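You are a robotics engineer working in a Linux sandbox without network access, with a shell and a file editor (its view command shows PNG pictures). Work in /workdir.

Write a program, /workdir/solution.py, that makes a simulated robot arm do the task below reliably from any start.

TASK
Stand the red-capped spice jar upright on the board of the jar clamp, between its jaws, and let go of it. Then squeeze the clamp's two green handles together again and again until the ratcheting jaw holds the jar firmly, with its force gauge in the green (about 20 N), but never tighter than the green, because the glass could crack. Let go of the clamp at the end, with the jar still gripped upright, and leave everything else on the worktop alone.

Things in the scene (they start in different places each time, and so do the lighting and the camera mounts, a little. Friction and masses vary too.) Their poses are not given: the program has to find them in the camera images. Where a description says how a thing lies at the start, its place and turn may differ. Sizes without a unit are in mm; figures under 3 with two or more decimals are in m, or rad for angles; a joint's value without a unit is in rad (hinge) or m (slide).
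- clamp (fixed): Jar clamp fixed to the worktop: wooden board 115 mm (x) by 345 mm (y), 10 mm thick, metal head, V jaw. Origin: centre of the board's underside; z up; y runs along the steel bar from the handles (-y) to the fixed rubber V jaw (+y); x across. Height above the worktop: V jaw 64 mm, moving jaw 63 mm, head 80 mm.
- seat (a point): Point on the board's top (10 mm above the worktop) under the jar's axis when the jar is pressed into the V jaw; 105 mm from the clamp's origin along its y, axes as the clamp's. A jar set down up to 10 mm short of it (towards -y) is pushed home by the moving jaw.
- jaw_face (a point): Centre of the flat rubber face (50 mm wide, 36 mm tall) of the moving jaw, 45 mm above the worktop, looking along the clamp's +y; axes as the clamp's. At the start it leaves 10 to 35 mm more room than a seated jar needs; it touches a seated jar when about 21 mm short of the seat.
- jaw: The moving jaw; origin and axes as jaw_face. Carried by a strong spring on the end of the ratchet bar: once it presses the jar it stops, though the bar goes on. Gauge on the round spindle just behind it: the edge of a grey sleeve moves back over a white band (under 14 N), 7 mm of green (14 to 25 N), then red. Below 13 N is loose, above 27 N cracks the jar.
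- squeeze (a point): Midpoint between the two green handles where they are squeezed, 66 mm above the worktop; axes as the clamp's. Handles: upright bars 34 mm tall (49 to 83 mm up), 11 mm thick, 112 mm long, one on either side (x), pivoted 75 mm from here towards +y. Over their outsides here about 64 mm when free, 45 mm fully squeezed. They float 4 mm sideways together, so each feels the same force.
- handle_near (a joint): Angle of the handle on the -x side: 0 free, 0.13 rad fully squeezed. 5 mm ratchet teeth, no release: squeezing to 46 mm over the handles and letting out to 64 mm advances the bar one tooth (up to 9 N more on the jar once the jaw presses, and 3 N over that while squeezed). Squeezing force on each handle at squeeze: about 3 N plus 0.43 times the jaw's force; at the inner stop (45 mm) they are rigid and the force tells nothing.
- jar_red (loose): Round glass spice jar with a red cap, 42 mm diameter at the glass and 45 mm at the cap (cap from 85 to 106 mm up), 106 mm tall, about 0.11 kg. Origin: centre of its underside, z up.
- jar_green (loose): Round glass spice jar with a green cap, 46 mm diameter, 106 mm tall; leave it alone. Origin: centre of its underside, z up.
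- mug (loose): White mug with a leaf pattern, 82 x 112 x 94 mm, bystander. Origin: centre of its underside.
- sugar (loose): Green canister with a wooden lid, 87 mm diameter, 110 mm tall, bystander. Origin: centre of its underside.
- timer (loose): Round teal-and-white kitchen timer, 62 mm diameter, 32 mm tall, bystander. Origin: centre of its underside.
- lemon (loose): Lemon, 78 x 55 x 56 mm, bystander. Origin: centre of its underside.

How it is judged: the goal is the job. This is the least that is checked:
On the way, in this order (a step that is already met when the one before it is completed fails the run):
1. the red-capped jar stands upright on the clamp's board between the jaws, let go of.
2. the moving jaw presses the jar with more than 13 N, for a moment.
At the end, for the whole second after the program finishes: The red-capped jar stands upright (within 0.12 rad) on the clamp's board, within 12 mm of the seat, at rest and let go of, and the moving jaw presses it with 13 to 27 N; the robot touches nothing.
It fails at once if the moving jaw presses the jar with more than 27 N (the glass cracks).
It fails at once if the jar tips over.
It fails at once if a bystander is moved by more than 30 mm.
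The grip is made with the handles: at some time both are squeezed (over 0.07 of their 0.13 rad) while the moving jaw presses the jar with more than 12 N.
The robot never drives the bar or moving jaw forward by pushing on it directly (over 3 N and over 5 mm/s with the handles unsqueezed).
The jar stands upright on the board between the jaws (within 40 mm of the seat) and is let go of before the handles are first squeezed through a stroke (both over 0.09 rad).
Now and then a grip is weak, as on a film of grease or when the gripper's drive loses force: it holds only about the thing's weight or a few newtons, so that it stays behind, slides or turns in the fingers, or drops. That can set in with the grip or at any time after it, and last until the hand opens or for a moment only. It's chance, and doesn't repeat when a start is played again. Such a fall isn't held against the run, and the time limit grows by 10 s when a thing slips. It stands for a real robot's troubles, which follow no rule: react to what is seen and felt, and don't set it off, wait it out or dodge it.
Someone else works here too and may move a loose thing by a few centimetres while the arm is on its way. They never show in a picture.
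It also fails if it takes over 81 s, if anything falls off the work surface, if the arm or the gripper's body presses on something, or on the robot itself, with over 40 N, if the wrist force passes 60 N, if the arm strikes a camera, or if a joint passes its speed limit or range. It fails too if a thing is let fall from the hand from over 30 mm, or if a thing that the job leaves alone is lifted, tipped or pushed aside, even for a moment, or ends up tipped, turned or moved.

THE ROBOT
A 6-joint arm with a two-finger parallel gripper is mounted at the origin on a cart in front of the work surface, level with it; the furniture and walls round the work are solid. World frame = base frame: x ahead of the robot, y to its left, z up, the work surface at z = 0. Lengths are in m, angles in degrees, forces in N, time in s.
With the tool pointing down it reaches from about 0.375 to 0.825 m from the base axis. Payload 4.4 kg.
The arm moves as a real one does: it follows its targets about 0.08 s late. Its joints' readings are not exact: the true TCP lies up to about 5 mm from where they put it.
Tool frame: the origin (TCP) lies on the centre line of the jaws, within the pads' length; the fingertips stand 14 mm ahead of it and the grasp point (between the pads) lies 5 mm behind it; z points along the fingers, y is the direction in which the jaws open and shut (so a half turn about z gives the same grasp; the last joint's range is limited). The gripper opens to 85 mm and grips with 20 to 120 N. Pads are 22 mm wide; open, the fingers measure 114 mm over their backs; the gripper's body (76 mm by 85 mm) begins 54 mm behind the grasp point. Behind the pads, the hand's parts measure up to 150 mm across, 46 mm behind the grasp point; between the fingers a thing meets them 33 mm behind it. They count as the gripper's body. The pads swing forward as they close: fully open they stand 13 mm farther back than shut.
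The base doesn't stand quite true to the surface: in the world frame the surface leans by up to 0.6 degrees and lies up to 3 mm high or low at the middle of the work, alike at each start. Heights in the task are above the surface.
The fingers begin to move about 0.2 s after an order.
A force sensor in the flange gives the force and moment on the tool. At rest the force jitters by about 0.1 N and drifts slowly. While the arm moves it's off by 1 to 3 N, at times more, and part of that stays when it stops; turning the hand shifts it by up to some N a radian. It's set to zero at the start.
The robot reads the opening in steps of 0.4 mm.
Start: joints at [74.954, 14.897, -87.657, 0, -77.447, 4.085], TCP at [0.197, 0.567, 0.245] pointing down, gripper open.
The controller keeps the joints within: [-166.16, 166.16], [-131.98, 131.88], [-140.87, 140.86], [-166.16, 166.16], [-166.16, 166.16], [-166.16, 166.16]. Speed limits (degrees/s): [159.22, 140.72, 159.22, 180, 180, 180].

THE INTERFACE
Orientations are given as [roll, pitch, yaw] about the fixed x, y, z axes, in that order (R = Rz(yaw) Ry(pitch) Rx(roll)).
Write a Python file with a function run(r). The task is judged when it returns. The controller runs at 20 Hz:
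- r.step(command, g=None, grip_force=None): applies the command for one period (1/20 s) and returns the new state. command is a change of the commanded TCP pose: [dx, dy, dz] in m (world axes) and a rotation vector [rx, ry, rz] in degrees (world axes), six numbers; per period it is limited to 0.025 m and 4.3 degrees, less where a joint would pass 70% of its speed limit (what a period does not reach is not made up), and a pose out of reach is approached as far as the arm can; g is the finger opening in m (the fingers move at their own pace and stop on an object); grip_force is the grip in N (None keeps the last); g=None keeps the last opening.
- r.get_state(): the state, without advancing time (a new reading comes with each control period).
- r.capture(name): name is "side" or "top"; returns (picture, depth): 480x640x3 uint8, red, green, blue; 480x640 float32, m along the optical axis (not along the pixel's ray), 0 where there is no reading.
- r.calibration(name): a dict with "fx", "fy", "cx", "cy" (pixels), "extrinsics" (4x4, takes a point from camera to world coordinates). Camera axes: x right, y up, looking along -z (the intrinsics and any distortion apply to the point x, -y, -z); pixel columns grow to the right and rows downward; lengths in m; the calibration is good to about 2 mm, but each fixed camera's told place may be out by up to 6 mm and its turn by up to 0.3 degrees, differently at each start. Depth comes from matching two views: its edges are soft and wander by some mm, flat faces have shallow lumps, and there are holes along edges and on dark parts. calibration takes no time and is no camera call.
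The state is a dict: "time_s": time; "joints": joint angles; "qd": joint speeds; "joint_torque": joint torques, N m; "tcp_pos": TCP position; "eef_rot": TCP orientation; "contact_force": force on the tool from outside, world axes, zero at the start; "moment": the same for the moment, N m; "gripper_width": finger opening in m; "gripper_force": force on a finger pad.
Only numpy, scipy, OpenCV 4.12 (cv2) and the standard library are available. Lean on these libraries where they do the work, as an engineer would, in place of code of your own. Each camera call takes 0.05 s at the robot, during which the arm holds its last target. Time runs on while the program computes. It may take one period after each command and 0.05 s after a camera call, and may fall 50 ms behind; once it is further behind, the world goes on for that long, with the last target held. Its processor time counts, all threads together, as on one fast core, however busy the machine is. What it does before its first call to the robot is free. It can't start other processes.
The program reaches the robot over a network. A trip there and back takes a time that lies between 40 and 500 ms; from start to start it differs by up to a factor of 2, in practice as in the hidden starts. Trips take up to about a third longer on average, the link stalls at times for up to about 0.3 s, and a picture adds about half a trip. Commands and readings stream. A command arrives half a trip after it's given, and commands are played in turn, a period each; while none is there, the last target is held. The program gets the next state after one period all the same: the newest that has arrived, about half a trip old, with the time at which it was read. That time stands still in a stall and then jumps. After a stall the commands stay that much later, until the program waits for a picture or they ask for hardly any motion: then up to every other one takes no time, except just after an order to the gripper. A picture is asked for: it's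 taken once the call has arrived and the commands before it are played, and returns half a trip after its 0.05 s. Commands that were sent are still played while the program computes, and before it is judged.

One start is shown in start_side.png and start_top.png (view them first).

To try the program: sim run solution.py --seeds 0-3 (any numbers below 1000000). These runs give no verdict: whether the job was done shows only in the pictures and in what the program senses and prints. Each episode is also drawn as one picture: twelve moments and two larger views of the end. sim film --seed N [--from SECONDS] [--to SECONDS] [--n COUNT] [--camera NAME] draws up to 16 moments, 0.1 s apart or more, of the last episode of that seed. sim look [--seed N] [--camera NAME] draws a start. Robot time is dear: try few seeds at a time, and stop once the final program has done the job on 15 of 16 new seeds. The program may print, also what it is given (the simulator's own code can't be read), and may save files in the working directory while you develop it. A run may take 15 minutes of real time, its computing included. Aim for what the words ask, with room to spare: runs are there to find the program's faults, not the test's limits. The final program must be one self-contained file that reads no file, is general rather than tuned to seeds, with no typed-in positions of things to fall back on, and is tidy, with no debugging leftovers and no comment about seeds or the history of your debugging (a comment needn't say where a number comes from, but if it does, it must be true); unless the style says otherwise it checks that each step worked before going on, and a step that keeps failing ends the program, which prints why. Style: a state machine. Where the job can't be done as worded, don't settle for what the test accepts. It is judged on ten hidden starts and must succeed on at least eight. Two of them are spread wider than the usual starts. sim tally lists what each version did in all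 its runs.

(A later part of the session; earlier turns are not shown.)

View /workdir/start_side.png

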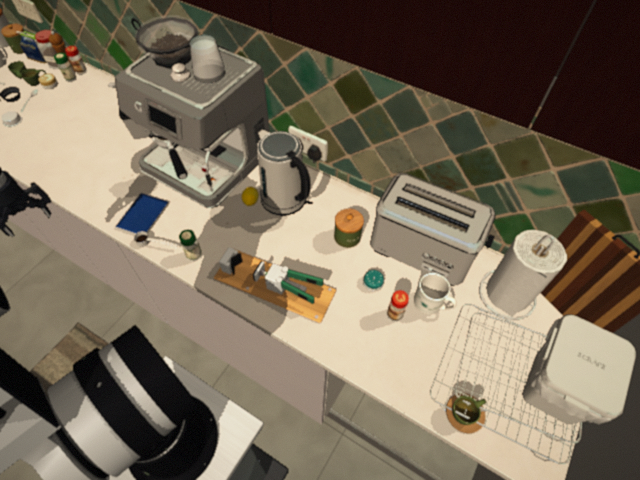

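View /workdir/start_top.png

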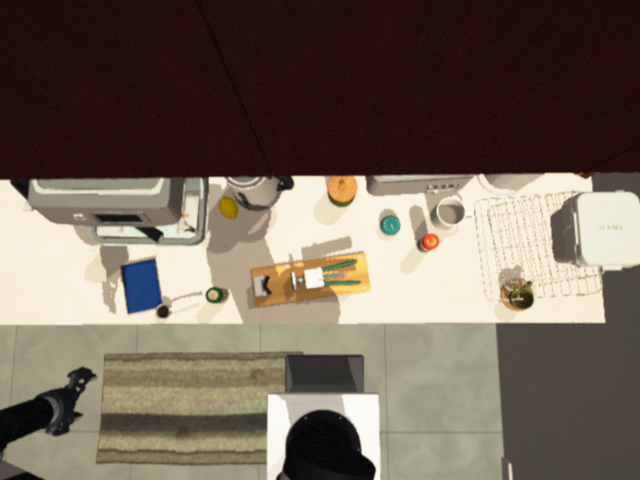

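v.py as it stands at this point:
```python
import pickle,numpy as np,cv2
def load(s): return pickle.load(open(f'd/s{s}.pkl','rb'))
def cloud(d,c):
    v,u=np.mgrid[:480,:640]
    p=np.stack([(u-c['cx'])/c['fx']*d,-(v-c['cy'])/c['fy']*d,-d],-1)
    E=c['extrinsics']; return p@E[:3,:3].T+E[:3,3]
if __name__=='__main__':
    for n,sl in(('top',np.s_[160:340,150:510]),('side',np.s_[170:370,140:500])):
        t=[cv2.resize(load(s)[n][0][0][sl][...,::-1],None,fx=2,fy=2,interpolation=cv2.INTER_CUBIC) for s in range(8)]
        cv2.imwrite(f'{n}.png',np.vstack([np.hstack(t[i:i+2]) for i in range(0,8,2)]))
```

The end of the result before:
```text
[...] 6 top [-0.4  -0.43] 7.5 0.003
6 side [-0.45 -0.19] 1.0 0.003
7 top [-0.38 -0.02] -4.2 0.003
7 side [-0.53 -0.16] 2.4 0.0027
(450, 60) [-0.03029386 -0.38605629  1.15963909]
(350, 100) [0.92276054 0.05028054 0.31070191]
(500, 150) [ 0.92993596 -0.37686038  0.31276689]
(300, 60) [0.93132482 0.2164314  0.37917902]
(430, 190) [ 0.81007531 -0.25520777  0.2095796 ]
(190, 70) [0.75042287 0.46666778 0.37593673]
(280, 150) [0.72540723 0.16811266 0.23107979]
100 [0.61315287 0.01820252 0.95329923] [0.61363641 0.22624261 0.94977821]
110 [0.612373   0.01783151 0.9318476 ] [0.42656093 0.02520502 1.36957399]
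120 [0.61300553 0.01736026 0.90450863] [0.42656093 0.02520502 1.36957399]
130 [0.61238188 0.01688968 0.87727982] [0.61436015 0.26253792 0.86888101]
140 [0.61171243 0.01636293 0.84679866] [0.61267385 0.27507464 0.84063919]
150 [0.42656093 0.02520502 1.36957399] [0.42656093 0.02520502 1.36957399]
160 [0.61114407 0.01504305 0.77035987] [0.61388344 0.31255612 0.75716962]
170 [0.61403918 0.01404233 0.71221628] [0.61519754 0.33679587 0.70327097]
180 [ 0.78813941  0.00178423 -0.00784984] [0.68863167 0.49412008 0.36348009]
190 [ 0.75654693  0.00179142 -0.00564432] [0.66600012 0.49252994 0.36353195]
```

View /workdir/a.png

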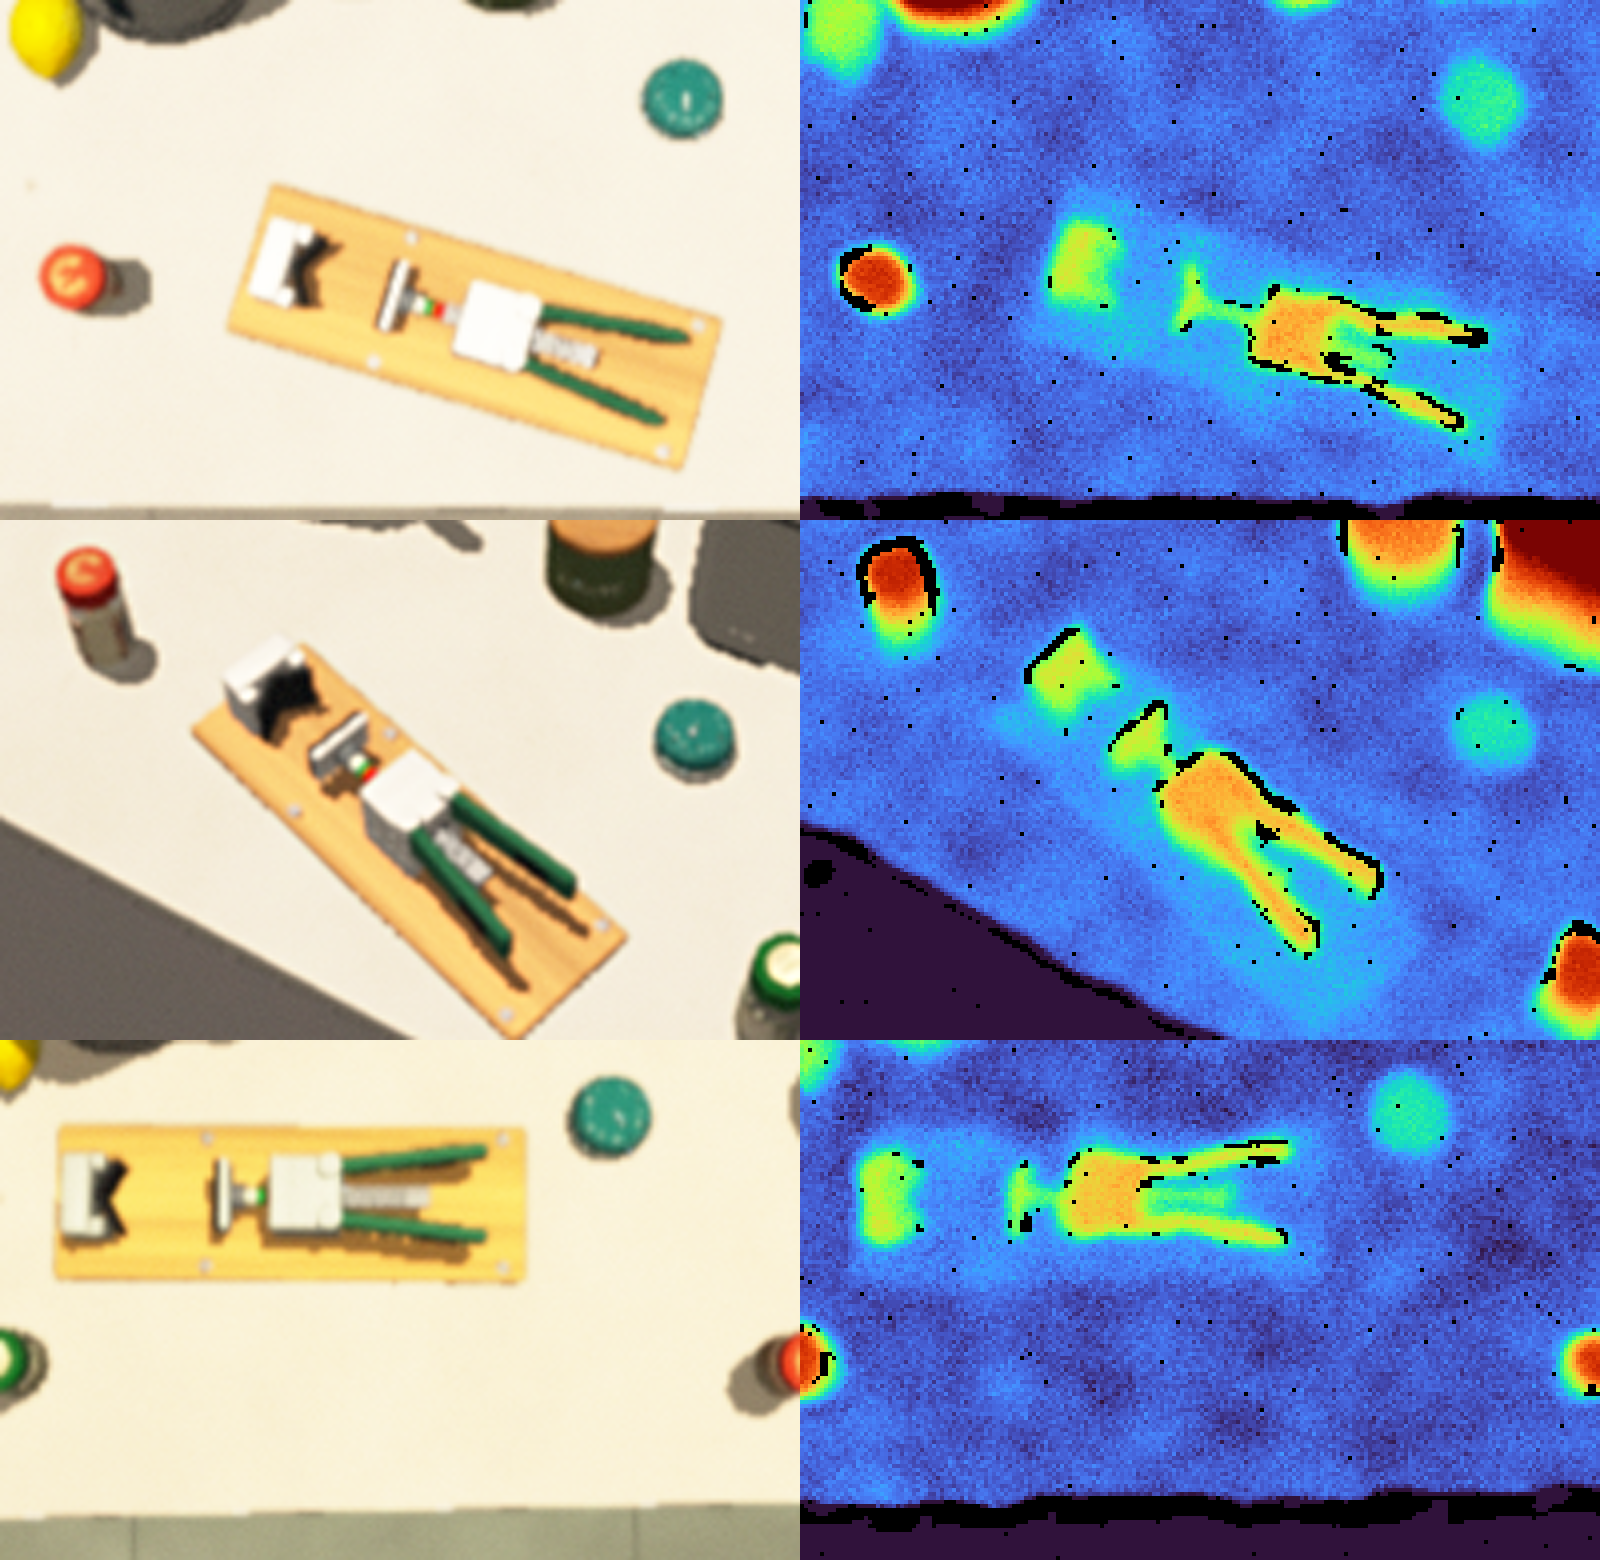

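```bash
cd /workdir; cat > per.py <<'E'
import cv2
import numpy as np
from scipy import ndimage
from scipy.optimize import least_squares
from scipy.spatial.transform import Rotation

BOARD = np.array([0.115, 0.345, 0.010])
CAP_R, CAP_LOW, JAR_H, JAR_R = 0.0225, 0.085, 0.106, 0.021

def rot2(a):
    return np.array([[np.cos(a), -np.sin(a)], [np.sin(a), np.cos(a)]])

class Camera:
    def __init__(self, cal):
        self.f = np.array([cal["fx"], -cal["fy"]])
        self.c = np.array([cal["cx"], cal["cy"]])
        pose = np.array(cal["extrinsics"], float)
        self.R, self.t = pose[:3, :3], pose[:3, 3]
    def project(self, p):
        q = (np.asarray(p) - self.t) @ self.R
        return q[..., :2] / -q[..., 2:] * self.f + self.c
    def rays(self, uv):
        xy = (np.asarray(uv, float) - self.c) / self.f
        return np.concatenate([xy, -np.ones_like(xy[..., :1])], -1) @ self.R.T
    def at_height(self, uv, z):
        d = self.rays(uv)
        return self.t + d * ((z - self.t[2]) / d[..., 2:])
    def points(self, depth, mask):
        v, u = np.nonzero(mask & (depth > 0))
        return self.t + self.rays(np.c_[u, v]) * depth[v, u, None]
    def level(self, depth):
        grid = np.zeros(depth.shape, bool); grid[::4, ::4] = True
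        p = self.points(depth, grid)
        p = p[(abs(p[:, 2]) < 0.025) & (np.hypot(p[:, 0], p[:, 1]) < 0.85) & (p[:, 0] > 0.38)]
        A = np.c_[p[:, :2], np.ones(len(p))]
        self.plane = least_squares(lambda k: A @ k - p[:, 2], np.zeros(3), jac=lambda k: A, loss="cauchy", f_scale=0.003).x
    def floor(self, xy):
        return np.asarray(xy)[..., :2] @ self.plane[:2] + self.plane[2]

def hull_dist(poly, pts):
    h = poly[cv2.convexHull(poly.astype(np.float32), returnPoints=False)[:, 0]]
    e = np.roll(h, -1, 0) - h
    n = np.c_[e[:, 1], -e[:, 0]] / np.linalg.norm(e, axis=1)[:, None]
    return (pts @ n.T - (n * h).sum(1)).max(1)

def outline(score, mask, level, up=4):
    x, y, w, h = cv2.boundingRect(mask.astype(np.uint8))
    x0, y0 = max(x - 3, 0), max(y - 3, 0)
    win = np.s_[y0:y + h + 3, x0:x + w + 3]
    near = cv2.dilate(mask[win].astype(np.uint8), np.ones((5, 5), np.uint8))
    fine = cv2.resize(score[win] * near, None, fx=up, fy=up, interpolation=cv2.INTER_LINEAR)
    cs, _ = cv2.findContours((fine > level).astype(np.uint8), cv2.RETR_EXTERNAL, cv2.CHAIN_APPROX_NONE)
    return (np.vstack(cs)[::2, 0] + 0.5) / up - 0.5 + [x0, y0]

def find_clamp(cam, rgb, depth):
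    hsv = cv2.cvtColor(rgb, cv2.COLOR_RGB2HSV)
    sat = hsv[..., 1].astype(np.float32) * ((hsv[..., 0] >= 8) & (hsv[..., 0] <= 35) & (hsv[..., 2] > 60))
    n, lab, st, _ = cv2.connectedComponentsWithStats((sat > 85).astype(np.uint8))
    best = None
    for i in np.nonzero(st[1:, 4] > 500)[0] + 1:
        m = lab == i
        p = cam.points(depth, m)
        p = p[abs(p[:, 2] - cam.floor(p) - BOARD[2]) < 0.012]
        if len(p) < 400: continue
        c, size, a = cv2.minAreaRect(p[:, :2].astype(np.float32))
        err = abs(np.sort(size) - BOARD[:2]).sum()
        if best is None or err < best[0]:
            best = err, m, np.r_[c, np.radians(a + (90 if size[0] > size[1] else 0))]
    err, m, pose = best
    ring = cv2.dilate(m.astype(np.uint8), np.ones((11, 11), np.uint8)).astype(bool) & ~m
    lev=(np.median(hsv[...,1][m]) + np.median(hsv[...,1][ring])) / 2
    edge = outline(sat, m, lev)
    corners = np.array([[x, y, z] for x in (-.5, .5) for y in (-.5, .5) for z in (0, 1)]) * BOARD
    def res(q):
        xy = corners[:, :2] @ rot2(q[2]).T + q[:2]
        return hull_dist(cam.project(np.c_[xy, corners[:, 2] + cam.floor(xy)]), edge) - q[3]
    f = least_squares(res, np.r_[pose, 0], loss="cauchy", f_scale=0.5, x_scale=[.003,.003,.02,1])
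    f.x[2]=(f.x[2]+np.pi/2)%np.pi-np.pi/2
    return f.x, err, np.mean(abs(f.fun)<.7), lev

def redness(rgb):
    c = rgb.astype(np.float32)
    return (c[..., 0] - np.maximum(c[..., 1], c[..., 2])) / (c[..., 0] + 30)

def find_jar(cam, rgb, depth):
    red = redness(rgb)
    n, lab, st, _ = cv2.connectedComponentsWithStats((red > .42).astype(np.uint8))
    out=[]
    for i in np.nonzero((st[1:, 4] > 40)&(st[1:,4]<600))[0] + 1:
        m = lab == i
        p = cam.points(depth, m)
        if len(p)<10: continue
        c=np.median(p,0)
        if not(.07<c[2]-cam.floor(c)<.125 and np.hypot(*c[:2])<.85): continue
        edge=outline(red,m,.3)
        a=np.linspace(0,2*np.pi,24,endpoint=False)
        ring=np.vstack([np.c_[CAP_R*np.cos(a),CAP_R*np.sin(a),np.full(24,z)] for z in (CAP_LOW,JAR_H)])
        res=lambda q:hull_dist(cam.project(ring+[q[0],q[1],cam.floor(c)]),edge)-q[2]
        f=least_squares(res,np.r_[c[:2],0],loss='cauchy',f_scale=.5,x_scale=[.003,.003,1])
        out.append((f.x,np.mean(abs(f.fun)<.7),st[i,4],c[2]-cam.floor(c)))
    return out
E
cat > t1.py <<'E'
from per import *
from v import load
import time
np.set_printoptions(precision=1,suppress=True,linewidth=200)
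for s in range(8):
    D=load(s);R={}
    for n in('top','side'):
        cam=Camera(D[n+'_c']); t=time.time(); cam.level(D[n][0][1])
        c=find_clamp(cam,*D[n][0]); j=find_jar(cam,*D[n][0])
        print(s,n,c[0]*[1e3,1e3,57.3,1],np.round(c[1:],2),[(a*[1e3,1e3,1],round(b,2),int(k),round(z,3)) for a,b,k,z in j],round(time.time()-t,2))
        R[n]=np.r_[c[0][:2],j[0][0][:2]]
    print('   diff',(R['top']-R['side'])*1e3)
E
python3 t1.py | sed 's/np.float64//g; s/array//g'
```

```text
0 top [483.2 -36.3 -16.8  -0.3] [ 0.  1. 77.] [(([511. , 240.2,  -0.4]), (1.0), 121, (0.094))] 0.06
0 side [472.9 -35.1 -16.7  -0.9] [ 0.   0.5 82.5] [(([500.1, 240.6,  -0.7]), (1.0), 136, (0.103))] 0.04
   diff [10.3 -1.3 10.8 -0.4]
1 top [569.1  80.6  -1.5  -0.3] [ 0.   0.9 95. ] [(([ 444. , -275.1,   -0.5]), (1.0), 138, (0.097))] 0.03
1 side [573.4  68.8  -1.6  -0.9] [ 0.   0.5 97.5] [(([ 448.4, -286.2,   -0.5]), (1.0), 179, (0.099))] 0.06
   diff [-4.3 11.8 -4.3 11.2]
2 top [533.3  70.1 -14.1  -0.3] [ 0.   0.8 81.5] [(([546.9, 319.5,  -0.5]), (1.0), 128, (0.092))] 0.04
2 side [527.9  73.4 -13.6  -2.6] [ 0.   0.3 79.5] [(([550.6, 330.1,  -0.2]), (0.92), 136, (0.091))] 0.08
   diff [  5.4  -3.3  -3.6 -10.5]
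3 top [ 604.8 -103.5    7.7   -0.2] [ 0.   1.  68.5] [(([ 424.2, -419.9,   -0.5]), (1.0), 136, (0.097))] 0.05
3 side [ 605.5 -103.5    7.4   -0.9] [ 0.   0.5 83.5] [(([ 424.4, -416.6,   -0.5]), (1.0), 214, (0.1))] 0.05
   diff [-0.6 -0.  -0.2 -3.3]
4 top [591.3 -66.6 -14.7  -0.6] [ 0.  1. 62.] [(([ 514.8, -395.2,   -0.7]), (1.0), 119, (0.099))] 0.05
4 side [593.6 -69.5 -14.3  -1.1] [ 0.   0.5 69. ] [(([ 520.9, -399. ,   -0.9]), (1.0), 138, (0.1))] 0.05
   diff [-2.3  2.8 -6.1  3.8]
5 top [461.7 -88.7  -7.6  -0.5] [ 0.  1. 61.] [(([526.8, 293.3,  -0.7]), (1.0), 106, (0.095))] 0.04
5 side [460.9 -89.3  -7.3  -0.8] [ 0.   0.5 70. ] [(([525.3, 296.4,  -0.7]), (0.94), 118, (0.096))] 0.06
   diff [ 0.8  0.7  1.6 -3.1]
6 top [ 525.8 -117.1   -4.2   -0.9] [ 0.   0.4 59. ] [(([510.6, 332. ,  -1.1]), (0.59), 51, (0.099))] 0.05
6 side [ 529.7 -113.5   -4.5   -1.1] [ 0.   0.4 64. ] [(([517.6, 340.2,  -0.7]), (1.0), 112, (0.091))] 0.06
   diff [-3.9 -3.6 -7.  -8.2]
7 top [522.4 116.2  -9.3  -0.3] [ 0.   0.9 71.5] [(([ 440.5, -393.6,   -0.6]), (1.0), 137, (0.101))] 0.03
7 side [515.8 118.4  -9.3  -0.9] [ 0.   0.5 75. ] [(([ 435.5, -389.7,   -1.1]), (1.0), 146, (0.102))] 0.05
   diff [ 6.6 -2.2  5.  -3.9]
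```

```bash
cd /workdir; cat > e1b.py <<'E'

import pickle,time
class Arm:
    def __init__(s,r):
        s.r=r; s.s=r.get_state(); s.p=np.array(s.s['tcp_pos']); s.yaw=s.s['eef_rot'][2]; s.log=[]; s.tag=''; s.g=.085; s.pics={}
    def step(s,d=(0,0,0),dy=0,g=None,f=None):
        s.s=s.r.step([*d,0,0,dy],g,f); s.p=s.p+d; s.yaw+=dy
        if g is not None: s.g=g
        s.log.append(dict(s.s,tag=s.tag,p=s.p.copy(),g=s.g))
    def move(s,p,yaw=None,v=.3):
        d=np.array(p)-s.p; dy=0 if yaw is None else yaw-s.yaw
        n=int(max(np.linalg.norm(d)/v,abs(dy)/50,.2)*20*1.5)
        u=(1-np.cos(np.linspace(0,np.pi,n+1)))/2
        for k in np.diff(u): s.step(d*k,dy*k)
    def wait(s,n,**k):
        for _ in range(n): s.step(**k)
    def pic(s,name):
        s.wait(4); s.pics[name]={n:s.r.capture(n) for n in('top','side')}; s.wait(1); s.pics[name]['s']=s.s
def run(r):
    A=Arm(r); cams={n:Camera(r.calibration(n)) for n in('top','side')}
    A.pic('start'); C=[];J=[]
    for n,c in cams.items():
        im=A.pics['start'][n]; c.level(im[1]); C.append(find_clamp(c,*im)[0][:3]); J.append(find_jar(c,*im)[0][0][:2])
    C=np.mean(C,0);J=np.mean(J,0); fl=lambda p:np.mean([c.floor(p) for c in cams.values()])
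    print(C,J,fl(J),fl(C))
    A.move([.45,.25,.24]);A.move([*J,.16],45);A.pic('hover')
    A.move([*J,.09+fl(J)],v=.1);A.pic('around');A.tag='grasp';A.wait(30,g=.03,f=40);A.pic('grasp');A.tag='lift'
    A.move([*J,.19],v=.15);A.pic('lift')
    S=C[:2]+rot2(C[2])@[0,.1]
    A.move([*S,.175]);A.pic('seat');A.wait(5);f0=A.s['contact_force'];A.tag='down'
    A.move([*S,.108+fl(S)],v=.04)
    for i in range(60):
        A.step((0,0,-.0004))
        if A.s['contact_force'][2]-f0[2]>3:break
    A.wait(10);A.pic('down');A.tag='open';A.wait(20,g=.085);A.move([*S,.18]);
    Q=C[:2]+rot2(C[2])@[0,-.112];A.tag='go'
    A.move([*Q,.14],90+np.degrees(C[2]));A.pic('over');A.move([*Q,.068+fl(Q)],v=.08);A.pic('h')
    for k in range(9):
        A.tag='sq%d'%k; A.wait(8,g=.068,f=25); stop=False
        for g in np.arange(.068,.043,-.0007):
            A.step(g=g)
            if A.s['gripper_force']>12 and A.s['gripper_width']>.047: stop=True;break
        A.wait(8);A.wait(12,g=.068)
        A.pic('k%d'%k)
        if stop:break
    A.wait(15,g=.085);A.move([*Q,.2])
    pickle.dump(dict(log=A.log,pics=A.pics,cal={n:r.calibration(n) for n in cams}),open('d/e1.pkl','wb'))
E
cat per.py e1b.py > e1.py; sim run e1.py --seeds 3; ls pics
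```

```text
seed 3: stopped at 8.22 s: the force at the wrist passed 60 N (8.22 s, 0.28 s of it while the program computed)
  peaks (forces smoothed over 0.04 s; joint_speed as a share of its limit): {'wrist_N': 65.14, 'joint_speed': 0.26}; upsets: ['jar_red was moved 25 mm at 5.2 s']
  printed:
    [ 0.6051191  -0.10340573  0.13167613] [ 0.42431267 -0.41839016] 0.003072565260174651 -0.0008488156917769297
seed 3 drawn, picture: /workdir/pics/film_11_3.png
1 run
film_11_3.png
```

View /workdir/pics/film_11_3.png

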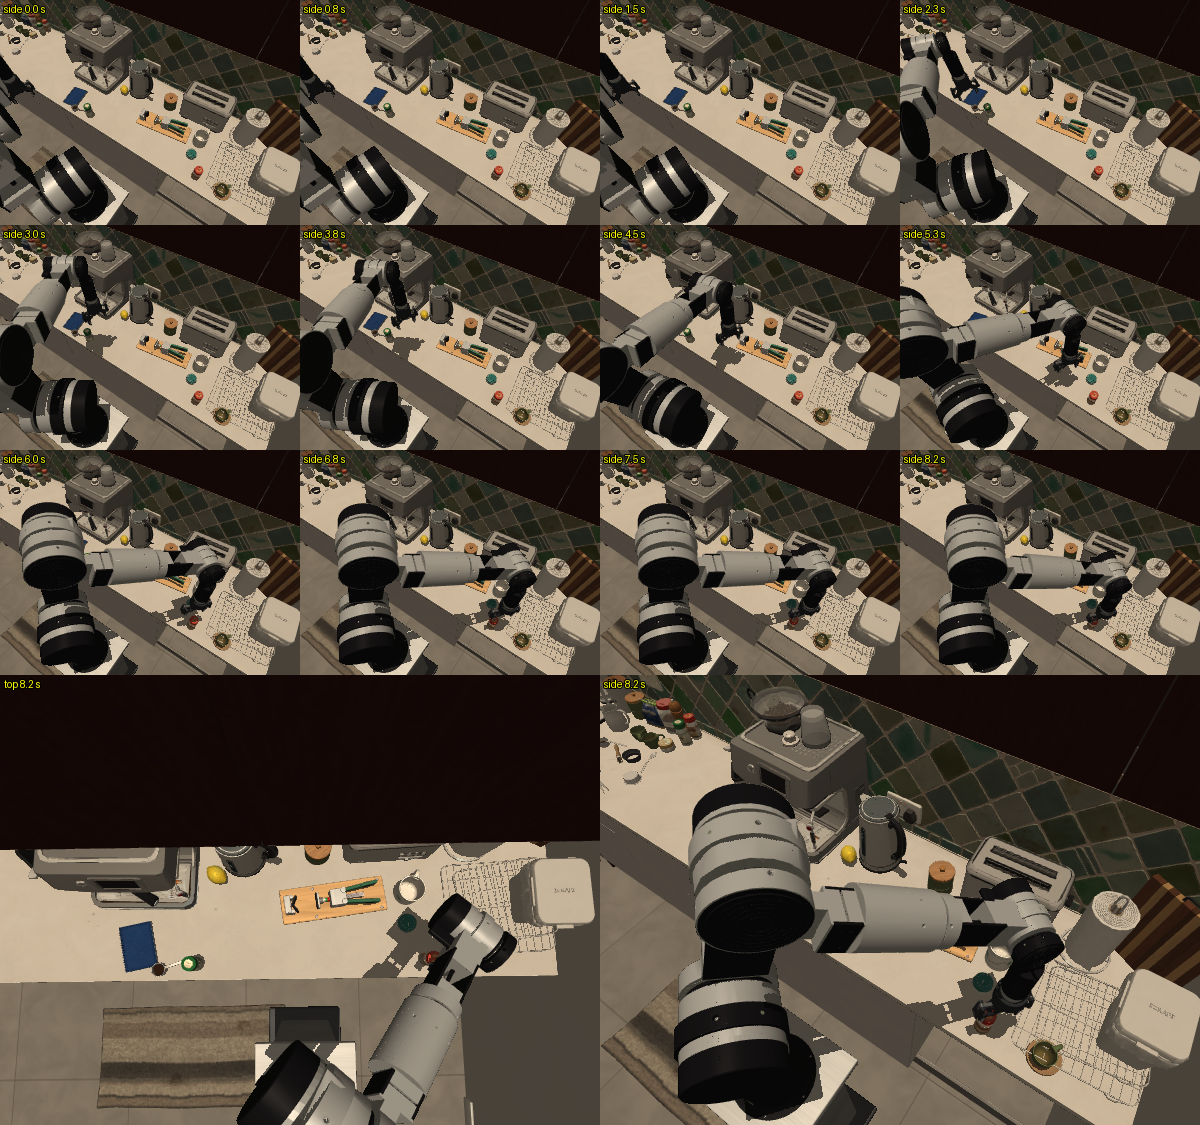

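```bash
cd /workdir; python3 - <<'E'
s=open('e1b.py').read()
s=s.replace("A.move([*J,.16],45);A.pic('hover')","""A.move([*J,.19],45);A.pic('hover')
    for n,c in cams.items():
        j=find_jar(c,*A.pics['hover'][n]); print(n,j)
    J=j[0][0][:2]; A.move([*J,.13])""")
s=s.replace("def run(r):\n    A=Arm(r);","def run(r):\n    A=Arm(r)\n    try: go(r,A)\n    finally: pickle.dump(dict(log=A.log,pics=A.pics,cal={n:r.calibration(n) for n in('top','side')}),open('d/e1.pkl','wb'))\ndef go(r,A):\n   ")
s=s.replace("    pickle.dump(dict(log=A.log,pics=A.pics,cal={n:r.calibration(n) for n in cams}),open('d/e1.pkl','wb'))\n","")
s=s.replace("        s.log.append","        assert np.linalg.norm(s.s['contact_force'])<25\n        s.log.append")
open('e1b.py','w').write(s)
E
cat per.py e1b.py > e1.py; sim run e1.py --seeds 3; python3 -c "import matplotlib"
```

```text
seed 3: stopped at 19.87 s: the program stopped with an error, or used up its computing time (19.87 s)
  peaks (forces smoothed over 0.04 s; joint_speed as a share of its limit): {'wrist_N': 26.57, 'joint_speed': 0.26}; upsets: ['jar_red was moved 25 mm at 5.0 s']
  printed:
    Traceback (most recent call last):
      File "/workdir/e1.py", line 123, in run
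        try: go(r,A)
             ~~^^^^^
      File "/workdir/e1.py", line 144, in go
        A.wait(10);A.pic('down');A.tag='open';A.wait(20,g=.085);A.move([*S,.18]);
        ~~~~~~^^^^
      File "/workdir/e1.py", line 118, in wait
        for _ in range(n): s.step(**k)
                           ~~~~~~^^^^^
      File "/workdir/e1.py", line 110, in step
        assert np.linalg.norm(s.s['contact_force'])<25
               ^^^^^^^^^^^^^^^^^^^^^^^^^^^^^^^^^^^^^^^
    AssertionError
    [ 0.6051191  -0.10340573  0.13167613] [ 0.42431267 -0.41839016] 0.003072565260174651 -0.0008488156917769297
    top [(array([ 0.41247602, -0.39818261, -0.68096461]), np.float64(0.9108910891089109), np.int32(126), np.float64(0.10271308531621781))]
    side [(array([ 0.41198383, -0.39512266, -0.42917193]), np.float64(0.6850393700787402), np.int32(195), np.float64(0.09924502311969478))]
seed 3 drawn, picture: /workdir/pics/film_12_3.png
1 run
Traceback (most recent call last):
  File "<string>", line 1, in <module>
    import matplotlib
ModuleNotFoundError: No module named 'matplotlib'
```

```bash
cd /workdir; cat > show.py <<'E'
import pickle,sys,numpy as np,cv2
from per import Camera
D=pickle.load(open(sys.argv[1],'rb')); names=sys.argv[2:]
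cols=[]
for k in names:
    p=D['pics'][k]; t=[]
    for n in('top','side'):
        u=Camera(D['cal'][n]).project(p['s']['tcp_pos']-[0,0,.03])
        a=cv2.getRectSubPix(p[n][0],(100,100),(int(u[0]),int(u[1])))[...,::-1]
        a=cv2.resize(a,None,fx=3.5,fy=3.5,interpolation=cv2.INTER_CUBIC); cv2.putText(a,k,(5,20),0,.7,(255,0,255),2); t.append(a)
    cols.append(np.vstack(t))
cv2.imwrite('a.png',np.hstack(cols))
E
python3 show.py d/e1.pkl hover around grasp lift seat; python3 - <<'E'
import pickle,numpy as np
np.set_printoptions(precision=1,suppress=True,linewidth=200)
D=pickle.load(open('/workdir/d/e1.pkl','rb'))
L=D['log']
for i,l in enumerate(L):
    if l['tag']=='grasp' or (l['tag']=='lift' and i%2==0) or (l['tag']=='down' and (i>len(L)-25 or i%3==0)): print(l['tag'],round(l['time_s'],2),l['p']*1e3,l['tcp_pos']*1e3,l['contact_force'],l['moment']*100,round(l['gripper_width']*1e3,1),round(l['gripper_force'],1))
E
```

View /workdir/a.png

```text
grasp 8.66 [ 412.  -395.1   92.9] [ 412.1 -394.8   93.7] [ 0.3 -0.4 -1.5] [-2.3  0.5 -0.5] 85.3 0.0
grasp 8.72 [ 412.  -395.1   92.9] [ 412.1 -394.8   93.7] [-0.1 -0.4 -1.4] [-2.2  0.7 -0.9] 85.3 0.0
grasp 8.78 [ 412.  -395.1   92.9] [ 412.1 -394.8   93.7] [ 0.3 -0.4 -1.2] [-2.1  0.7 -0.9] 85.3 0.0
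grasp 8.83 [ 412.  -395.1   92.9] [ 412.1 -394.8   93.7] [ 0.1 -0.8 -1. ] [-2.   0.3 -0.3] 85.3 0.0
grasp 8.88 [ 412.  -395.1   92.9] [ 412.1 -394.8   93.7] [ 0.3 -0.8 -1.4] [-2.1 -0.  -0.5] 85.3 0.0
grasp 8.94 [ 412.  -395.1   92.9] [ 412.1 -394.8   93.7] [ 0.3 -0.4 -1.4] [-2.4 -0.2 -0.5] 85.3 0.0
grasp 8.97 [ 412.  -395.1   92.9] [ 412.1 -394.8   93.7] [ 0.  -0.6 -1.1] [-2.6  0.4 -0.5] 85.3 0.0
grasp 9.02 [ 412.  -395.1   92.9] [ 412.1 -394.8   93.7] [ 0.4 -0.8 -1.7] [-3.  -0.4 -0.6] 85.0 0.0
grasp 9.07 [ 412.  -395.1   92.9] [ 412.1 -394.8   93.7] [ 0.3 -0.2 -1.6] [-2.5  0.7 -0.4] 78.9 0.0
grasp 9.12 [ 412.  -395.1   92.9] [ 412.1 -394.8   93.8] [ 0.3 -0.6 -1.5] [-1.3 -0.  -0.5] 70.9 0.0
grasp 9.18 [ 412.  -395.1   92.9] [ 412.1 -394.8   93.7] [ 0.2 -0.4 -1.4] [-1.7 -0.1  0. ] 64.0 0.0
grasp 9.23 [ 412.  -395.1   92.9] [ 412.1 -394.8   93.7] [ 0.3 -0.7 -1.7] [-3.1  0.  -0.6] 55.2 0.0
grasp 9.28 [ 412.  -395.1   92.9] [ 412.1 -394.8   93.7] [ 0.4 -0.7 -1.5] [-1.9  0.2 -0.4] 47.6 0.0
grasp 9.34 [ 412.  -395.1   92.9] [ 412.1 -394.9   93.8] [ 0.7 -1.1 15.8] [ 3.   5.  -0.5] 43.4 39.8
grasp 9.36 [ 412.  -395.1   92.9] [ 412.2 -394.9   93.8] [ 0.6 -0.9 14.6] [ 2.9  7.5 -0.8] 43.4 39.8
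grasp 9.41 [ 412.  -395.1   92.9] [ 412.2 -394.9   93.8] [ 0.8 -0.5 14.6] [ 3.5  6.5 -0.7] 43.4 39.7
grasp 9.46 [ 412.  -395.1   92.9] [ 412.1 -394.9   93.8] [ 0.5 -0.9 14.9] [ 3.   5.5 -0.4] 43.4 39.7
grasp 9.53 [ 412.  -395.1   92.9] [ 412.2 -394.9   93.8] [ 0.7 -1.2 14.7] [ 3.   6.3 -0.5] 43.4 39.7
grasp 9.59 [ 412.  -395.1   92.9] [ 412.2 -394.9   93.8] [ 0.5 -1.  15. ] [ 3.6  6.7 -0.7] 43.4 39.7
grasp 9.64 [ 412.  -395.1   92.9] [ 412.2 -394.9   93.8] [ 0.5 -0.7 14.8] [ 2.5  6.  -0.6] 43.4 39.7
grasp 9.68 [ 412.  -395.1   92.9] [ 412.2 -394.9   93.8] [ 0.6 -0.8 14.7] [ 2.7  6.3 -0.7] 43.4 39.7
grasp 9.73 [ 412.  -395.1   92.9] [ 412.2 -394.9   93.8] [ 0.7 -0.9 14.9] [ 3.5  5.9 -1. ] 43.4 39.7
grasp 9.79 [ 412.  -395.1   92.9] [ 412.1 -394.9   93.8] [ 0.7 -0.8 14.9] [ 3.2  6.2 -0.6] 43.4 39.7
grasp 9.84 [ 412.  -395.1   92.9] [ 412.2 -394.9   93.8] [ 0.8 -0.9 14.9] [ 3.   6.7 -0.5] 43.4 39.7
grasp 9.89 [ 412.  -395.1   92.9] [ 412.1 -394.9   93.8] [ 0.6 -1.  15. ] [ 3.3  5.8 -0.9] 43.4 39.7
grasp 9.9 [ 412.  -395.1   92.9] [ 412.2 -394.9   93.8] [ 0.6 -0.9 15. ] [ 3.2  6.6 -0.3] 43.4 39.7
grasp 9.94 [ 412.  -395.1   92.9] [ 412.2 -394.9   93.8] [ 0.9 -0.8 15.1] [3.1 6.9 0. ] 43.4 39.7
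grasp 10.03 [ 412.  -395.1   92.9] [ 412.2 -394.9   93.8] [ 0.8 -1.1 14.9] [ 3.3  6.6 -0.3] 43.4 39.7
grasp 10.07 [ 412.  -395.1   92.9] [ 412.2 -394.8   93.8] [ 0.9 -0.7 14.8] [ 3.3  6.  -0.6] 43.4 39.7
grasp 10.14 [ 412.  -395.1   92.9] [ 412.1 -394.9   93.8] [ 0.5 -0.9 15. ] [ 2.5  6.  -1.2] 43.4 39.7
grasp 10.18 [ 412.  -395.1   92.9] [ 412.1 -394.9   93.8] [ 0.7 -0.8 15. ] [ 3.   6.7 -0.5] 43.4 39.7
grasp 10.24 [ 412.  -395.1   92.9] [ 412.2 -394.9   93.9] [ 1.1 -1.  14.8] [ 2.8  6.4 -0.8] 43.4 39.7
grasp 10.28 [ 412.  -395.1   92.9] [ 412.2 -394.9   93.8] [ 0.5 -0.8 15.1] [ 3.3  7.  -0.3] 43.4 39.7
grasp 10.33 [ 412.  -395.1   92.9] [ 412.2 -394.9   93.8] [ 1.  -0.7 14.7] [ 2.8  6.6 -0.3] 43.4 39.7
grasp 10.97 [ 412.  -395.1   92.9] [ 412.2 -394.8   93.8] [ 0.8 -1.1 14.8] [ 3.8  6.  -0.3] 43.4 39.7
lift 11.03 [ 412.  -395.1   93.6] [ 412.2 -394.9   93.8] [ 0.6 -0.8 14.9] [ 3.   6.3 -1. ] 43.4 39.7
lift 11.08 [ 412.  -395.1   98.8] [ 412.2 -394.9   93.8] [ 1.  -0.7 14.7] [ 3.5  6.8 -0.7] 43.4 39.7
lift 11.19 [ 412.  -395.1  108.6] [ 412.2 -394.9   93.8] [ 0.8 -0.5 15.1] [3.3 6.8 0.1] 43.4 39.7
lift 11.34 [ 412.  -395.1  121.9] [ 412.3 -394.9   94.3] [ 0.1 -0.5 -2.5] [-1.8  0.8 -0.5] 43.4 40.7
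lift 11.43 [ 412.  -395.1  137.4] [ 411.9 -394.6   96.4] [ 0.9 -1.3 -2.8] [-6.2 -4.8 -0.8] 43.4 40.7
lift 11.54 [ 412.  -395.1  153.4] [ 408.7 -392.   106. ] [-0.5 -0.6 -2.3] [-0.5  2.1 -1.9] 43.4 40.7
lift 11.64 [ 412.  -395.1  168. ] [ 410.  -393.1  122.7] [ 1.3 -1.9 -2.4] [-1.9 -0.4 -0.6] 43.4 40.7
lift 11.74 [ 412.  -395.1  179.8] [ 412.4 -395.   142.7] [ 1.1  0.6 -2.9] [-2.5 -1.2 -0.6] 43.4 40.7
lift 11.84 [ 412.  -395.1  187.4] [ 413.4 -395.9  160.9] [ 0.8 -0.  -2.7] [-3.4 -0.1 -1. ] 43.4 40.7
lift 11.94 [ 412.  -395.1  190. ] [ 413.4 -395.8  175.2] [ 1.1  0.  -1.4] [-1.6 -0.4 -1. ] 43.4 40.7
lift 12.04 [ 412.  -395.1  190. ] [ 413.1 -395.6  185.2] [ 0.1 -1.  -1.7] [-2.1  0.8 -0.5] 43.4 40.7
lift 12.13 [ 412.  -395.1  190. ] [ 413.  -395.5  190.3] [ 1.1 -0.6 -1.4] [-2.7 -0.5 -0.6] 43.4 40.7
lift 12.79 [ 412.2 -394.6  190. ] [ 412.7 -395.3  191.6] [ 0.5 -1.2 -1.6] [-3.1 -0.4 -0.8] 43.4 40.7
lift 12.9 [ 414.1 -390.4  189.8] [ 412.7 -395.3  191.6] [ 0.6 -1.  -2.1] [-2.1 -0.1 -1.1] 43.4 40.7
lift 12.99 [ 417.9 -382.2  189.5] [ 412.7 -395.3  191.6] [ 0.4 -1.  -2. ] [-3.8  0.7 -0.6] 43.4 40.7
lift 13.12 [ 423.5 -370.1  189. ] [ 414.7 -393.1  191.6] [-0.4 -2.4 -0.7] [-6.1 -0.1 -1.7] 43.4 40.7
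lift 13.22 [ 430.7 -354.4  188.4] [ 417.3 -386.8  189.9] [-0.8 -2.4 -1.1] [-9.4  0.1 -1.5] 43.4 40.7
lift 13.3 [ 439.5 -335.3  187.7] [ 419.6 -378.   188.1] [-1.1 -2.8 -1.8] [-6.8  0.5 -0.5] 43.4 40.7
lift 13.41 [ 449.6 -313.4  186.9] [ 424.9 -361.2  187.2] [-0.5 -2.1 -1.1] [-2.8  4.6 -0.7] 43.4 40.7
lift 13.53 [ 460.8 -289.1  185.9] [ 434.8 -340.6  188.3] [ 0.3 -2.6 -3.6] [-5.7  0.3 -1.2] 43.4 40.7
lift 13.62 [ 472.9 -262.8  184.9] [ 444.  -321.7  188.8] [-0.2 -2.8 -2.7] [-4.3 -0.5 -1.2] 43.4 40.7
lift 13.72 [ 485.6 -235.2  183.9] [ 455.6 -296.4  188.1] [-1.1 -2.1 -2.7] [-5.8  0.9 -0. ] 43.4 40.7
lift 13.81 [ 498.7 -206.8  182.8] [ 465.2 -275.1  187.2] [-0.9 -3.2 -1. ] [-4.4 -0.6 -1.2] 43.4 40.7
lift 13.93 [ 511.8 -178.3  181.7] [ 479.4 -243.4  186. ] [ 0.1 -1.1 -2.2] [-3.1 -1.  -0.8] 43.4 40.7
lift 14.03 [ 524.8 -150.3  180.6] [ 492.3 -215.1  185.2] [-2.9  0.  -1.2] [-2.6  0.7 -0.9] 43.4 40.7
lift 14.12 [ 537.2 -123.3  179.6] [ 503.6 -188.7  185.1] [-2.  -0.8 -1.6] [-3.  -2.1 -0.5] 43.4 40.7
lift 14.18 [548.9 -97.9 178.6] [ 510.4 -169.3  184.1] [-0.  -1.1 -1.4] [-1.7 -0.9 -1.4] 43.4 40.7
lift 14.32 [559.6 -74.7 177.7] [ 524.8 -132.   181.6] [ 0.6 -0.9 -1.1] [-1.3  0.4 -0.7] 43.4 40.7
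lift 14.43 [569.  -54.1 176.9] [ 538.2 -104.   180.4] [ 0.7 -0.8 -0.7] [-1.3 -1.9 -1.3] 43.4 40.7
lift 14.51 [577.  -36.7 176.2] [547.9 -83.9 179.4] [-0.4  0.2 -1.6] [-0.2 -1.7 -0.8] 43.4 40.7
lift 14.61 [583.5 -22.7 175.7] [558.4 -62.  178.1] [ 0.1 -2.1 -1.6] [-0.6 -2.  -1. ] 43.4 40.7
lift 14.72 [588.2 -12.6 175.3] [568.5 -41.4 177. ] [-1.2 -1.  -0.7] [-0.3 -1.4 -0.9] 43.4 40.7
lift 14.8 [591.   -6.4 175.1] [575.6 -28.4 176.5] [ 0.2 -1.6 -1.6] [ 0.7 -0.7 -1.3] 43.4 40.7
lift 14.91 [592.   -4.3 175. ] [584.6 -15.5 176.5] [-0.2 -1.5 -1.7] [ 1.3 -1.2 -0.5] 43.4 40.7
lift 14.93 [592.   -4.3 175. ] [586.4 -13.2 176.4] [-0.5 -1.2 -1. ] [ 1.7 -2.4 -1.8] 43.4 40.7
lift 14.93 [592.   -4.3 175. ] [586.4 -13.2 176.4] [-0.5 -1.2 -1. ] [ 1.7 -2.4 -1.8] 43.4 40.7
lift 15.91 [592.   -4.3 175. ] [591.5  -4.  174.4] [ 1.1 -1.3 -1.3] [-2.5 -1.7 -1. ] 43.4 40.7
lift 16.01 [592.   -4.3 175. ] [591.5  -4.  174.4] [ 1.1 -1.3 -1.3] [-2.7 -1.9 -1.4] 43.4 40.7
lift 16.11 [592.   -4.3 175. ] [591.6  -4.  174.7] [ 0.3 -1.5 -1.9] [-2.6 -1.  -1.1] 43.4 40.7
down 16.21 [592.   -4.3 174.7] [591.8  -4.  175.3] [ 0.6 -1.6 -1.3] [-2.7  0.1 -1. ] 43.4 40.7
down 16.36 [592.   -4.3 173.4] [591.8  -4.  175.6] [ 0.3 -1.4 -1.1] [-1.8 -0.9 -1. ] 43.4 40.7
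down 16.51 [592.   -4.3 170.9] [591.8  -4.  175.6] [ 0.5 -1.5 -1.5] [-1.9 -0.7 -0.8] 43.4 40.7
down 16.62 [592.   -4.3 167.4] [591.9  -4.  175.6] [ 0.4 -1.5 -1.1] [-2.6 -1.4 -1.2] 43.4 40.7
down 16.77 [592.   -4.3 163. ] [593.   -3.9 175.6] [-0.3 -1.2 -1.4] [-2.4  0.3 -0.8] 43.4 40.7
down 16.94 [592.   -4.3 157.8] [596.2  -3.7 173.4] [-0.3  0.5 -0.6] [-1.5 -2.2  0.2] 43.4 40.7
down 17.09 [592.   -4.3 152. ] [594.4  -3.8 164.9] [ 0.7 -0.  -0.2] [-1.6 -1.  -0.5] 43.4 40.7
down 17.22 [592.   -4.3 145.9] [592.2  -4.  157.5] [ 0.9 -0.7 -0.8] [-1.4 -0.8 -0.4] 43.4 40.7
down 17.39 [592.   -4.3 139.6] [592.2  -4.  150.6] [-0.  -0.9 -1.2] [-1.4 -0.7 -0.4] 43.4 40.7
down 17.56 [592.   -4.3 133.3] [592.3  -4.  144.3] [-0.1 -0.8 -1.1] [-1.9 -0.6 -1. ] 43.4 40.7
down 17.69 [592.   -4.3 127.2] [592.2  -4.  138.6] [ 0.8 -1.1 -0.4] [-1.5 -1.  -0.2] 43.4 40.7
down 17.86 [592.   -4.3 121.6] [592.   -4.  131.3] [-0.1 -0.1 -1.4] [-0.8 -0.7 -0.6] 43.4 40.7
down 18.01 [592.   -4.3 116.7] [592.   -4.  125.3] [ 0.4 -1.3 -1.4] [-1.7 -1.3 -0.7] 43.4 40.7
down 18.14 [592.   -4.3 112.6] [592.   -4.  120.6] [ 1.  -2.4 -1.1] [-2.8 -2.2 -1. ] 43.4 40.7
down 18.29 [592.   -4.3 109.4] [592.1  -4.  116. ] [ 1.1 -0.4 -0.8] [-1.9 -2.1 -1.3] 43.4 40.7
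down 18.44 [592.   -4.3 107.3] [592.  -4. 112.] [ 0.2 -0.8 -1.3] [-2.6 -1.2 -0.8] 43.4 40.7
down 18.61 [592.   -4.3 106.3] [592.   -4.  108.9] [ 0.8 -0.6 -1.2] [-1.2 -1.4 -1. ] 43.4 40.7
down 18.65 [592.   -4.3 106.2] [592.   -4.  108.3] [ 0.7 -0.6 -1.5] [-2.  -1.6 -1.4] 43.4 40.7
down 18.7 [592.   -4.3 105.8] [592.   -4.  107.8] [-0.1 -0.1 -1.7] [-1.2 -0.7 -0.4] 43.4 40.7
down 18.73 [592.   -4.3 105.4] [592.   -4.  107.4] [ 0.6 -0.4 -1.4] [-1.8 -1.2 -0.9] 43.4 40.7
down 18.81 [592.   -4.3 105. ] [592.   -4.  106.9] [ 0.5 -0.5 -1.6] [-1.7 -0.8 -0.6] 43.4 40.7
down 18.85 [592.   -4.3 104.6] [592.   -4.  106.8] [ 0.5 -0.7 -1.5] [-1.  -1.1  0. ] 43.4 40.7
down 18.89 [592.   -4.3 104.2] [592.1  -4.  106.7] [ 0.6 -0.6 -1.3] [-1.5 -0.6 -1.1] 43.4 40.7
down 18.94 [592.   -4.3 103.8] [592.2  -4.  106.7] [ 0.8 -0.7 -0.8] [-1.4 -1.3 -1.1] 43.4 40.7
down 19.0 [592.   -4.3 103.4] [592.3  -4.  106.4] [ 0.6 -0.8 -1.3] [-1.6 -1.  -1.2] 43.4 40.7
down 19.05 [592.   -4.3 103. ] [592.4  -4.  106.1] [ 0.4 -0.7 -1.3] [-1.7 -1.4 -0.8] 43.4 40.7
down 19.1 [592.   -4.3 102.6] [592.3  -4.  105.6] [ 0.5 -0.9 -1.3] [-1.3 -1.  -0.8] 43.4 40.7
down 19.15 [592.   -4.3 102.2] [592.3  -4.  105.1] [ 0.4 -0.9 -1.6] [-2.3 -1.  -0.3] 43.4 40.7
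down 19.21 [592.   -4.3 101.8] [592.1  -4.  104.5] [ 0.7 -1.  -1.2] [-2.  -0.3 -0.7] 43.4 40.7
down 19.26 [592.   -4.3 101.4] [592.1  -4.  103.9] [ 0.  -1.1 -0.5] [-1.7 -0.7 -0.8] 43.4 40.7
down 19.3 [592.   -4.3 101. ] [592.   -4.  103.5] [ 0.4 -0.9 -0.7] [-1.6 -1.3 -0.9] 43.4 40.7
down 19.32 [592.   -4.3 100.6] [592.   -4.  103.3] [ 0.4 -1.3 -0.8] [-2.3 -1.5 -1.1] 43.4 40.7
down 19.38 [592.   -4.3 100.2] [592.   -4.  102.9] [ 0.1 -1.3 -0.7] [-0.9 -0.3 -0.1] 43.4 40.7
down 19.46 [592.   -4.3  99.8] [592.   -4.  102.2] [ 0.3 -1.1 -1.1] [-2.6 -0.3 -0.6] 43.4 40.7
down 19.5 [592.   -4.3  99.4] [592.1  -4.  101.9] [ 0.3 -1.7 -1.3] [-2.4 -0.6 -1.7] 43.4 40.7
down 19.52 [592.   -4.3  99. ] [592.1  -4.  101.8] [ 0.8 -1.5 -1.3] [-2.3 -1.4 -0.8] 43.4 40.7
down 19.6 [592.   -4.3  98.6] [592.1  -4.  101.2] [ 0.3 -1.5 -1.2] [-2.2 -0.7 -1. ] 43.4 40.7
down 19.65 [592.   -4.3  98.2] [592.2  -4.  100.9] [ 0.4 -2.1 10.2] [-8.6 18.6 -0.4] 43.4 41.7
down 19.69 [592.   -4.3  98.2] [592.3  -4.  100.9] [-0.2 -2.7 20.7] [-16.4  40.3   0.8] 43.4 42.6
down 19.73 [592.   -4.3  98.2] [592.3  -4.  100.8] [-1.1 -2.5 24. ] [-12.3  57.8   0.6] 43.4 42.8
```

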